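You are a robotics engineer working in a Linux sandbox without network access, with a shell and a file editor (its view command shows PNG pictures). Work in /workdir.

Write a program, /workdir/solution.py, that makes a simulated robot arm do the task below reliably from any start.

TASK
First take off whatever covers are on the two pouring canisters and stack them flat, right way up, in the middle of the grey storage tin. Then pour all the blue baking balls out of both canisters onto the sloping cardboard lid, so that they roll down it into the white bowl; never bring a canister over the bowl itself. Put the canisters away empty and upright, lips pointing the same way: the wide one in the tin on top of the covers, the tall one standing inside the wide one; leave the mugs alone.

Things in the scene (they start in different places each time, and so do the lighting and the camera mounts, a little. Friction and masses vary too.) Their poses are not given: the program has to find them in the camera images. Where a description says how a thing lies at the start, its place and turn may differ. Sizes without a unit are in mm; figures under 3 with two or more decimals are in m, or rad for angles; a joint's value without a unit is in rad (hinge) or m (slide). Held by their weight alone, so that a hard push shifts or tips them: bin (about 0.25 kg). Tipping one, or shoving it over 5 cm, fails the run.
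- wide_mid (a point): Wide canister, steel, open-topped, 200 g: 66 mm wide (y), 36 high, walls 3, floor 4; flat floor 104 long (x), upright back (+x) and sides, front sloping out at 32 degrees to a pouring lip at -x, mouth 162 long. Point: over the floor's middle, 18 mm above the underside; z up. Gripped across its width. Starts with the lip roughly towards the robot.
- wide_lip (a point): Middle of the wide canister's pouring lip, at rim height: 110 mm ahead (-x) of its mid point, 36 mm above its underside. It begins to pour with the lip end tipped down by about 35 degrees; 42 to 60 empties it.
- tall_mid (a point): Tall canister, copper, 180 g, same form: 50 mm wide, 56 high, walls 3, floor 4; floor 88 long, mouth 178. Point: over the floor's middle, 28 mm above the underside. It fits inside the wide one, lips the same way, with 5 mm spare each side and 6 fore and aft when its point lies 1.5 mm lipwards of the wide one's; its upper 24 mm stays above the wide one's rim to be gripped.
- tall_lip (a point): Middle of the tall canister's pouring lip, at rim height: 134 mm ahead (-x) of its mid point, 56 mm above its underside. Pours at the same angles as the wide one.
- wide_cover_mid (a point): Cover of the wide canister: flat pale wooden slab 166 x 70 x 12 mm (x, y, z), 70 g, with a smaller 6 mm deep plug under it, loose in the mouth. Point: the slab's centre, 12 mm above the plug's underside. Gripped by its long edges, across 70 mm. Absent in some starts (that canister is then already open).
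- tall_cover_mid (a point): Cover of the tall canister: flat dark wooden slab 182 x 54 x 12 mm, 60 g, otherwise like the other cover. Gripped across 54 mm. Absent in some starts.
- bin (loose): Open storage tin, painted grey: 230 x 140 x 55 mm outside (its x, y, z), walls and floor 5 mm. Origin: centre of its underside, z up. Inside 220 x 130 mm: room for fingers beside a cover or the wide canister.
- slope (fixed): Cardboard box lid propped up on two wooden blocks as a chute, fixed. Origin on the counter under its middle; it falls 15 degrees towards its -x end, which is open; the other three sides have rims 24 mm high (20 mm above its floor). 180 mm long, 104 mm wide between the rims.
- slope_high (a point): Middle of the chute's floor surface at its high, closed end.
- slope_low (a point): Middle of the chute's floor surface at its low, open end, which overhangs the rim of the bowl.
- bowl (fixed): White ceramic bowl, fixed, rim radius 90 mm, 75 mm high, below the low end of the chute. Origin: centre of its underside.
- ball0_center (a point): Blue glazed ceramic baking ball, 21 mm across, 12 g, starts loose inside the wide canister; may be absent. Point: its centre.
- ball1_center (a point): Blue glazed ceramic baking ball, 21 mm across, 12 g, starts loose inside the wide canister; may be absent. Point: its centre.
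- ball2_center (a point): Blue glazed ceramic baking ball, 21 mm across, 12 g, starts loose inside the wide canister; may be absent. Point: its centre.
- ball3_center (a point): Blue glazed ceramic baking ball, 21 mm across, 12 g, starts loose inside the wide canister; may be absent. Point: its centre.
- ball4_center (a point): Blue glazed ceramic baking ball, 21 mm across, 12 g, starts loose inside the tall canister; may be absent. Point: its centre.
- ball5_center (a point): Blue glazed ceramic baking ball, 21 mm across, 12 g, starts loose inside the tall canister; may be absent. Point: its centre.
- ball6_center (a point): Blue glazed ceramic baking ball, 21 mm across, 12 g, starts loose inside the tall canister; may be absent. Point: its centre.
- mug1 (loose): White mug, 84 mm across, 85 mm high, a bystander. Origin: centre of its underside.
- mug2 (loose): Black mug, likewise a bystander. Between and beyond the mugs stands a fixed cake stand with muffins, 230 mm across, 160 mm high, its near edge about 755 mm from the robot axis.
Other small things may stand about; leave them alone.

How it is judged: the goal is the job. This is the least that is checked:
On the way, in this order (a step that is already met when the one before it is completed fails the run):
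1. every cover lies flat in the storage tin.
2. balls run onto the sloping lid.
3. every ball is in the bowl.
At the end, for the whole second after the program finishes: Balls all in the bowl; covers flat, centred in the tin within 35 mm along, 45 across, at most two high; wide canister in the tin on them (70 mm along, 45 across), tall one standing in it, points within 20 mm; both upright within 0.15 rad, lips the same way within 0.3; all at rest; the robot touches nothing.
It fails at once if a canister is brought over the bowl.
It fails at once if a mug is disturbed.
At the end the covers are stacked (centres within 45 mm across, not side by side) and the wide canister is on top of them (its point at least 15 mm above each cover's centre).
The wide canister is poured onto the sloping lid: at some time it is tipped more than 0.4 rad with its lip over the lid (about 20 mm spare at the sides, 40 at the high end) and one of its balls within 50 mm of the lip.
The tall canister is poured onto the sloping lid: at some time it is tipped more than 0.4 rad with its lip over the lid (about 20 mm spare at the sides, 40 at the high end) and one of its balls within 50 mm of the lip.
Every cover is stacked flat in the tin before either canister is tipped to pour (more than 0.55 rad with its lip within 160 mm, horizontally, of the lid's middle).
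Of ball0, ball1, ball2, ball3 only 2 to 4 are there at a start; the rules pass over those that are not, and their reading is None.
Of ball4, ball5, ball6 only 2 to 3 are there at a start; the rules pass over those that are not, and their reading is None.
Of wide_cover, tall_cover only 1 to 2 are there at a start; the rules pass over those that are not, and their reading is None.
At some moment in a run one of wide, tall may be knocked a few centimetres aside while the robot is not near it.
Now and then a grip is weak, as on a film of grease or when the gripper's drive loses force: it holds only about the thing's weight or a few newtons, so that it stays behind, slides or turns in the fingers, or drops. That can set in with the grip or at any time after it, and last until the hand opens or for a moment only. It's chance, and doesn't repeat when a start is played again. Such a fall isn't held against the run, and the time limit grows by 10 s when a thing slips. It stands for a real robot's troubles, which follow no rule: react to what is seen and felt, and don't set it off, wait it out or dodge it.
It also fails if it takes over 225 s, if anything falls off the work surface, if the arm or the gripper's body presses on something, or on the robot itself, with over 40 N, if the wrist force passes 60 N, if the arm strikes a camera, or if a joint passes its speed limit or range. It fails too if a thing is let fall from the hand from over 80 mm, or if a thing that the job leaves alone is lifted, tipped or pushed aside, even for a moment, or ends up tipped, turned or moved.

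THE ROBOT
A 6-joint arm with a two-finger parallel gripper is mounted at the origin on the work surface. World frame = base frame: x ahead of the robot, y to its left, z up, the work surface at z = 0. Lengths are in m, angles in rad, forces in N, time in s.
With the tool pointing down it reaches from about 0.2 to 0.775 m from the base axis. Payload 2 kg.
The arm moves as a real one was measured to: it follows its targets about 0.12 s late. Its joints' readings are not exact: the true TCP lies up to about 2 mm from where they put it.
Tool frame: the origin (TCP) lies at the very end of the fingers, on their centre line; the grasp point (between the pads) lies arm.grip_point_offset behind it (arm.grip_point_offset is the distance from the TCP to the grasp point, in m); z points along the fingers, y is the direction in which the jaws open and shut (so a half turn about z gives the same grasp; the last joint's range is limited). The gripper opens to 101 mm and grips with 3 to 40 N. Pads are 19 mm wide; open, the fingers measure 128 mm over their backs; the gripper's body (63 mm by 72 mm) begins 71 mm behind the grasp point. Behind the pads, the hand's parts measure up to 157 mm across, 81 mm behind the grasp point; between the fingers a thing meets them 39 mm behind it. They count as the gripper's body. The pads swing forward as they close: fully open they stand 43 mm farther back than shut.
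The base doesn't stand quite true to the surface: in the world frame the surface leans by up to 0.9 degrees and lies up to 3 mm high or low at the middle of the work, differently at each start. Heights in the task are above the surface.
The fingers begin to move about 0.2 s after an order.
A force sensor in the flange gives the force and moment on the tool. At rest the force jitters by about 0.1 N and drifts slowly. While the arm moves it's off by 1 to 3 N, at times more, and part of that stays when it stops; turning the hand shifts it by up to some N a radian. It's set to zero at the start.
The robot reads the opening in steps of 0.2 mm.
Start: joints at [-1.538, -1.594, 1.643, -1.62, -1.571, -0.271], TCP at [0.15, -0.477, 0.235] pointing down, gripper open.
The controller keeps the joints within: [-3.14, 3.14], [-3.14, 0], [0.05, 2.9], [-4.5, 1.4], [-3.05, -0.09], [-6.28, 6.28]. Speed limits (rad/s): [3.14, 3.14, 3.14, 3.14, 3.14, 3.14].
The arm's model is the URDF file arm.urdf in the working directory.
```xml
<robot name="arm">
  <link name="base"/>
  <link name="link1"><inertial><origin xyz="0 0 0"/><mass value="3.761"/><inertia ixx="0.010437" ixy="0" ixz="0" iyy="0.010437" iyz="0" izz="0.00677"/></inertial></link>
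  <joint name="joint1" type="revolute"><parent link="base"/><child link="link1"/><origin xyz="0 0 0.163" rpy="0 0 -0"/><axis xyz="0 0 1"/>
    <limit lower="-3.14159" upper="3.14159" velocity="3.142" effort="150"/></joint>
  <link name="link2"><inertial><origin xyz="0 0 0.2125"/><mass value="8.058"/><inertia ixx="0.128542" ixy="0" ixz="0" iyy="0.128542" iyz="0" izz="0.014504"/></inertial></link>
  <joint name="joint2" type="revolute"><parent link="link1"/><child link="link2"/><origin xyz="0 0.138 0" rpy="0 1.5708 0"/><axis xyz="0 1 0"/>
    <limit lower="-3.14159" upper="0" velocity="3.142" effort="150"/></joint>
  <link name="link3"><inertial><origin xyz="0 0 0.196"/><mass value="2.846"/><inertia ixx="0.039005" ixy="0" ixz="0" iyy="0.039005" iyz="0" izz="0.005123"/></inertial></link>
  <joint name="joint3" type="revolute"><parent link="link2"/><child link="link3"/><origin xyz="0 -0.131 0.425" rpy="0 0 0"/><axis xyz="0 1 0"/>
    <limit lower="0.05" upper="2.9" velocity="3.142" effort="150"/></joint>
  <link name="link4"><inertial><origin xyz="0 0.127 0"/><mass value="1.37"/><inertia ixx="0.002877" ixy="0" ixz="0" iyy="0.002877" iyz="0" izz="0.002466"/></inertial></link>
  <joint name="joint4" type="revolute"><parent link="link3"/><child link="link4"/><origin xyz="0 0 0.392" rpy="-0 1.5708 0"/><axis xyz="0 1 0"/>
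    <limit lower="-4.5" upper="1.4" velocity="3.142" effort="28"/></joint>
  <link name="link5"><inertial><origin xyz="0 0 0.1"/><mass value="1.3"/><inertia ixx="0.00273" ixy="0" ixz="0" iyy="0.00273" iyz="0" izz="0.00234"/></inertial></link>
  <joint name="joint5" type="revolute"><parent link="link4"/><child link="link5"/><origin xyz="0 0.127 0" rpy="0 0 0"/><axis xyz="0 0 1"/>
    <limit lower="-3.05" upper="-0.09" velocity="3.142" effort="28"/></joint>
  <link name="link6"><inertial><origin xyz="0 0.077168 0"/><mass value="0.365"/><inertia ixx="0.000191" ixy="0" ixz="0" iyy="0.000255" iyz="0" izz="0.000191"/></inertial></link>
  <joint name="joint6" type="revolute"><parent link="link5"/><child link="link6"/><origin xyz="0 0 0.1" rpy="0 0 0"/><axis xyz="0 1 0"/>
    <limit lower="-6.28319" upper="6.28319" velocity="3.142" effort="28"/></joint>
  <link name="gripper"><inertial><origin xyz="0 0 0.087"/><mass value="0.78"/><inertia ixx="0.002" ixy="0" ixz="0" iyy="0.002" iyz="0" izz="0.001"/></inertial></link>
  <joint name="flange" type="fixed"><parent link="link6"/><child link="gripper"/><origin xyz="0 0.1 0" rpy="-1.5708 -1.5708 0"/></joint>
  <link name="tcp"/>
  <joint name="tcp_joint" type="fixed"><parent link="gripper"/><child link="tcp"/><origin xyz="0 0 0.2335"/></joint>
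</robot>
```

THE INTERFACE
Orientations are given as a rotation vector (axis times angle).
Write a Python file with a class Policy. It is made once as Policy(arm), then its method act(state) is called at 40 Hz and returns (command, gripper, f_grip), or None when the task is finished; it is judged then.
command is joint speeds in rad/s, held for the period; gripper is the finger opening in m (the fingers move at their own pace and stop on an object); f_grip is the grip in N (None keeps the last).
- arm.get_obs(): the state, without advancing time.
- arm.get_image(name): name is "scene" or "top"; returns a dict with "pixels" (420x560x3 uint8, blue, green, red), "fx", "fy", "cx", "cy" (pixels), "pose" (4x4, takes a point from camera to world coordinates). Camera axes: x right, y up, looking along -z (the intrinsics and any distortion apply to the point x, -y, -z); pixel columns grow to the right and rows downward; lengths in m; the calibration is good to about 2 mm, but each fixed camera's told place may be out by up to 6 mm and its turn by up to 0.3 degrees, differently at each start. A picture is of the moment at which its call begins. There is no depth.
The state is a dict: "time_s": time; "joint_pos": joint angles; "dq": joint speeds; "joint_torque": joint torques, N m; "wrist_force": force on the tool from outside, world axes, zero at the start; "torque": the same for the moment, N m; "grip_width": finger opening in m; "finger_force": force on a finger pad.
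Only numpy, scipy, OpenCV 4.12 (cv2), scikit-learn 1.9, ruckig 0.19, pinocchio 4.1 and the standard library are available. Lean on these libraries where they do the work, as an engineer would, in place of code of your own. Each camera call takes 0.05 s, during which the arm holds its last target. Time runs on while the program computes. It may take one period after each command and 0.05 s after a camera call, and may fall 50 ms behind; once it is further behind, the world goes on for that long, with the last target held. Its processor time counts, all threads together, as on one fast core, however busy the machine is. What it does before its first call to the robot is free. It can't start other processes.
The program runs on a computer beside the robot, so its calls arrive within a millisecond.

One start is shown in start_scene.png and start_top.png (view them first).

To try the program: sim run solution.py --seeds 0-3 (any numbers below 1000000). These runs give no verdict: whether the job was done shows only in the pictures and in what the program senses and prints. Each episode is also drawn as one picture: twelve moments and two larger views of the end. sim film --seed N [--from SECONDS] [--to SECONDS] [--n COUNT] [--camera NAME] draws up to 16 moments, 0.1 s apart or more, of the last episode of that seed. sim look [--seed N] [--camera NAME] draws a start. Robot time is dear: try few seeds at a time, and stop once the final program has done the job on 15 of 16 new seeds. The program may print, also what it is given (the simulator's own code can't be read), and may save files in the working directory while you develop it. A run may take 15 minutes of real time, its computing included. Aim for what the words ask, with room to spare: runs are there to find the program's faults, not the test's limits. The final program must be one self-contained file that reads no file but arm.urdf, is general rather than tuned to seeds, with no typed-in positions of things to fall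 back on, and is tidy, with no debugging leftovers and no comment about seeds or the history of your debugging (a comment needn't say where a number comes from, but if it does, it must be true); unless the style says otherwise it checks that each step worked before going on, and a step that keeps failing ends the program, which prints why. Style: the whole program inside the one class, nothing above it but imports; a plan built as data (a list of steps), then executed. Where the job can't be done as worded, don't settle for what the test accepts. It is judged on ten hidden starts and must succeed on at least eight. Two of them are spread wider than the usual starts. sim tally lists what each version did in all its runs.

View /workdir/start_scene.png

View /workdir/start_top.png

```bash
cd /workdir; ls -la; sim --help; sim run --help; sim look --help; sim film --help; nproc; python3 -V
```

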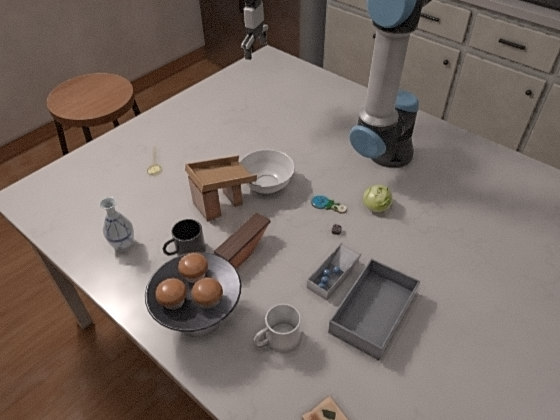

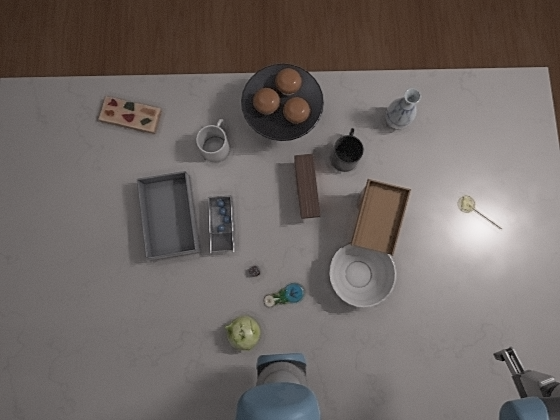

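```text
total 632
drwxr-xr-x  3 agent agent   4096 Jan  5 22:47 .
drwxr-xr-x 23 root  root    4096 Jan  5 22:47 ..
-rw-r--r--  1 agent agent   2854 Jan  1  1970 arm.urdf
drwxr-xr-x  2 agent agent   4096 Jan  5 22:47 pics
-rw-r--r--  1 agent agent 335513 Jan  1  1970 start_scene.png
-rw-r--r--  1 agent agent 293421 Jan  1  1970 start_top.png
usage: sim [-h] {run,look,film,tally} ...

positional arguments:
  {run,look,film,tally}

options:
  -h, --help            show this help message and exit
usage: sim run [-h] [--seeds SEEDS] [--film] program

positional arguments:
  program

options:
  -h, --help     show this help message and exit
  --seeds SEEDS
  --film
usage: sim look [-h] [--seed SEED] [--camera CAMERA]

options:
  -h, --help       show this help message and exit
  --seed SEED
  --camera CAMERA
usage: sim film [-h] [--seed SEED] [--from START] [--to STOP] [--n N]
                [--camera CAMERA]

options:
  -h, --help       show this help message and exit
  --seed SEED
  --from START
  --to STOP
  --n N
  --camera CAMERA
4
Python 3.13.15
```

```bash
cd /workdir; ls pics; sim tally; for s in 0 1 2; do time sim look --seed $s; done; ls -la pics; sim look --seed 3 --camera top; python3 -c "import cv2,matplotlib"
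```

```text
no runs yet
picture: /workdir/pics/look_1.png
picture: /workdir/pics/look_2.png
picture: /workdir/pics/look_3.png
total 980
drwxr-xr-x 2 agent agent   4096 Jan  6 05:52 .
drwxr-xr-x 3 agent agent   4096 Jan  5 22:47 ..
-rw-r--r-- 1 agent agent 327585 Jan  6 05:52 look_1.png
-rw-r--r-- 1 agent agent 330918 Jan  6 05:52 look_2.png
-rw-r--r-- 1 agent agent 334566 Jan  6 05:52 look_3.png
picture: /workdir/pics/look_4.png

real	0m4.077s
user	0m0.040s
sys	0m0.016s

real	0m4.312s
user	0m0.037s
sys	0m0.004s

real	0m4.258s
user	0m0.027s
sys	0m0.010s
Traceback (most recent call last):
  File "<string>", line 1, in <module>
    import cv2,matplotlib
ModuleNotFoundError: No module named 'matplotlib'
```

```bash
cd /workdir; mkdir -p data; cat > cap.py <<'E'
import numpy as np, pickle, os, time
class Policy:
    def __init__(s, arm): s.arm=arm
    def act(s, st):
        n=len(os.listdir('/workdir/data'))
        d={k:[s.arm.get_image(k) for _ in range(3)] for k in('top','scene')}
        pickle.dump(d,open(f'/workdir/data/s{n}_{os.getpid()}.pkl','wb'))
        print(n,os.getpid(),s.arm.grip_point_offset,[a for a in dir(s.arm) if a[0]!='_'],st)
        for k in d: print({a:b for a,b in d[k][0].items() if a!='pixels'})
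        return None
E
time sim run cap.py --seeds 0-1; ls data pics
```

```text
seed 0: ran (1.6 s)
  peaks (forces smoothed over 0.04 s; joint_speed as a share of its limit): {'wrist_N': 0.01, 'joint_speed': 0.0}
  printed:
    0 1176 0.015 ['MotionError', 'get_image', 'get_obs', 'grip_point_offset'] {'time_s': 0.0, 'joint_pos': array([-1.538304, -1.5939  ,  1.6434  , -1.6203  , -1.5708  , -0.271308]), 'dq': array([ 0.00084711, -0.00023291, -0.00064988, -0.00118895, -0.00052842,
           -0.0002419 ]), 'joint_torque': array([-1.01565701e-01, -2.10761460e+01, -2.25229085e+01, -2.44056617e+00,
           -4.95730965e-03,  1.28585272e-02]), 'wrist_force': array([0., 0., 0.]), 'torque': array([-2.99880770e-05, -4.21941824e-04,  2.55236997e-04]), 'finger_force': 0.0, 'grip_width': 0.1008}
    {'fx': 435.0246237608689, 'fy': 435.0246237608689, 'cx': 281.7931030761751, 'cy': 212.64194597037712, 'pose': array([[-0.00729348,  0.98231555, -0.1870908 ,  0.35232546],
           [-0.99995167, -0.00839795, -0.00511148, -0.00566383],
           [-0.00659227,  0.18704448,  0.98232933,  1.22789445],
           [ 0.        ,  0.        ,  0.        ,  1.        ]])}
    {'fx': 488.6445269828755, 'fy': 488.6445269828755, 'cx': 284.51720774677705, 'cy': 220.27681199287733, 'pose': array([[-0.66222939, -0.55009412,  0.50877176,  1.22693275],
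           [ 0.74916047, -0.49923715,  0.43533993,  0.59713499],
           [ 0.01451983,  0.66944659,  0.74271828,  1.08700576],
           [ 0.        ,  0.        ,  0.        ,  1.        ]])}
seed 1: ran (1.6 s)
  peaks (forces smoothed over 0.04 s; joint_speed as a share of its limit): {'wrist_N': 0.03, 'joint_speed': 0.0}
  printed:
    0 1177 0.015 ['MotionError', 'get_image', 'get_obs', 'grip_point_offset'] {'time_s': 0.0, 'joint_pos': array([-1.538304, -1.5939  ,  1.6434  , -1.6203  , -1.5708  , -0.271296]), 'dq': array([-0.0003769 ,  0.00029219, -0.00115517,  0.00064936,  0.00203686,
            0.00109161]), 'joint_torque': array([  0.31501673, -21.48507647, -22.4816371 ,  -2.42059829,
             0.05196775,   0.0300364 ]), 'wrist_force': array([0., 0., 0.]), 'torque': array([0.00489055, 0.00326018, 0.00184281]), 'finger_force': 0.0, 'grip_width': 0.1008}
    {'fx': 435.0246237608689, 'fy': 435.0246237608689, 'cx': 281.7931030761751, 'cy': 212.64194597037712, 'pose': array([[-1.98551164e-02,  9.82862468e-01, -1.83267954e-01,
             3.50003804e-01],
           [-9.99796448e-01, -2.01754794e-02,  1.16514678e-04,
             1.61865463e-02],
           [-3.58300093e-03,  1.83232963e-01,  9.83062991e-01,
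             1.24889123e+00],
           [ 0.00000000e+00,  0.00000000e+00,  0.00000000e+00,
             1.00000000e+00]])}
    {'fx': 488.6445269828755, 'fy': 488.6445269828755, 'cx': 284.51720774677705, 'cy': 220.27681199287733, 'pose': array([[-0.64179351, -0.55330058,  0.53099864,  1.24230859],
           [ 0.76675924, -0.4751404 ,  0.43165016,  0.58562765],
           [ 0.01346662,  0.68417839,  0.72919036,  1.03219419],
           [ 0.        ,  0.        ,  0.        ,  1.        ]])}
2 run
data:
s0_1176.pkl
s0_1177.pkl

pics:
look_1.png
look_2.png
look_3.png
look_4.png

real	0m8.375s
user	0m0.054s
sys	0m0.012s
```

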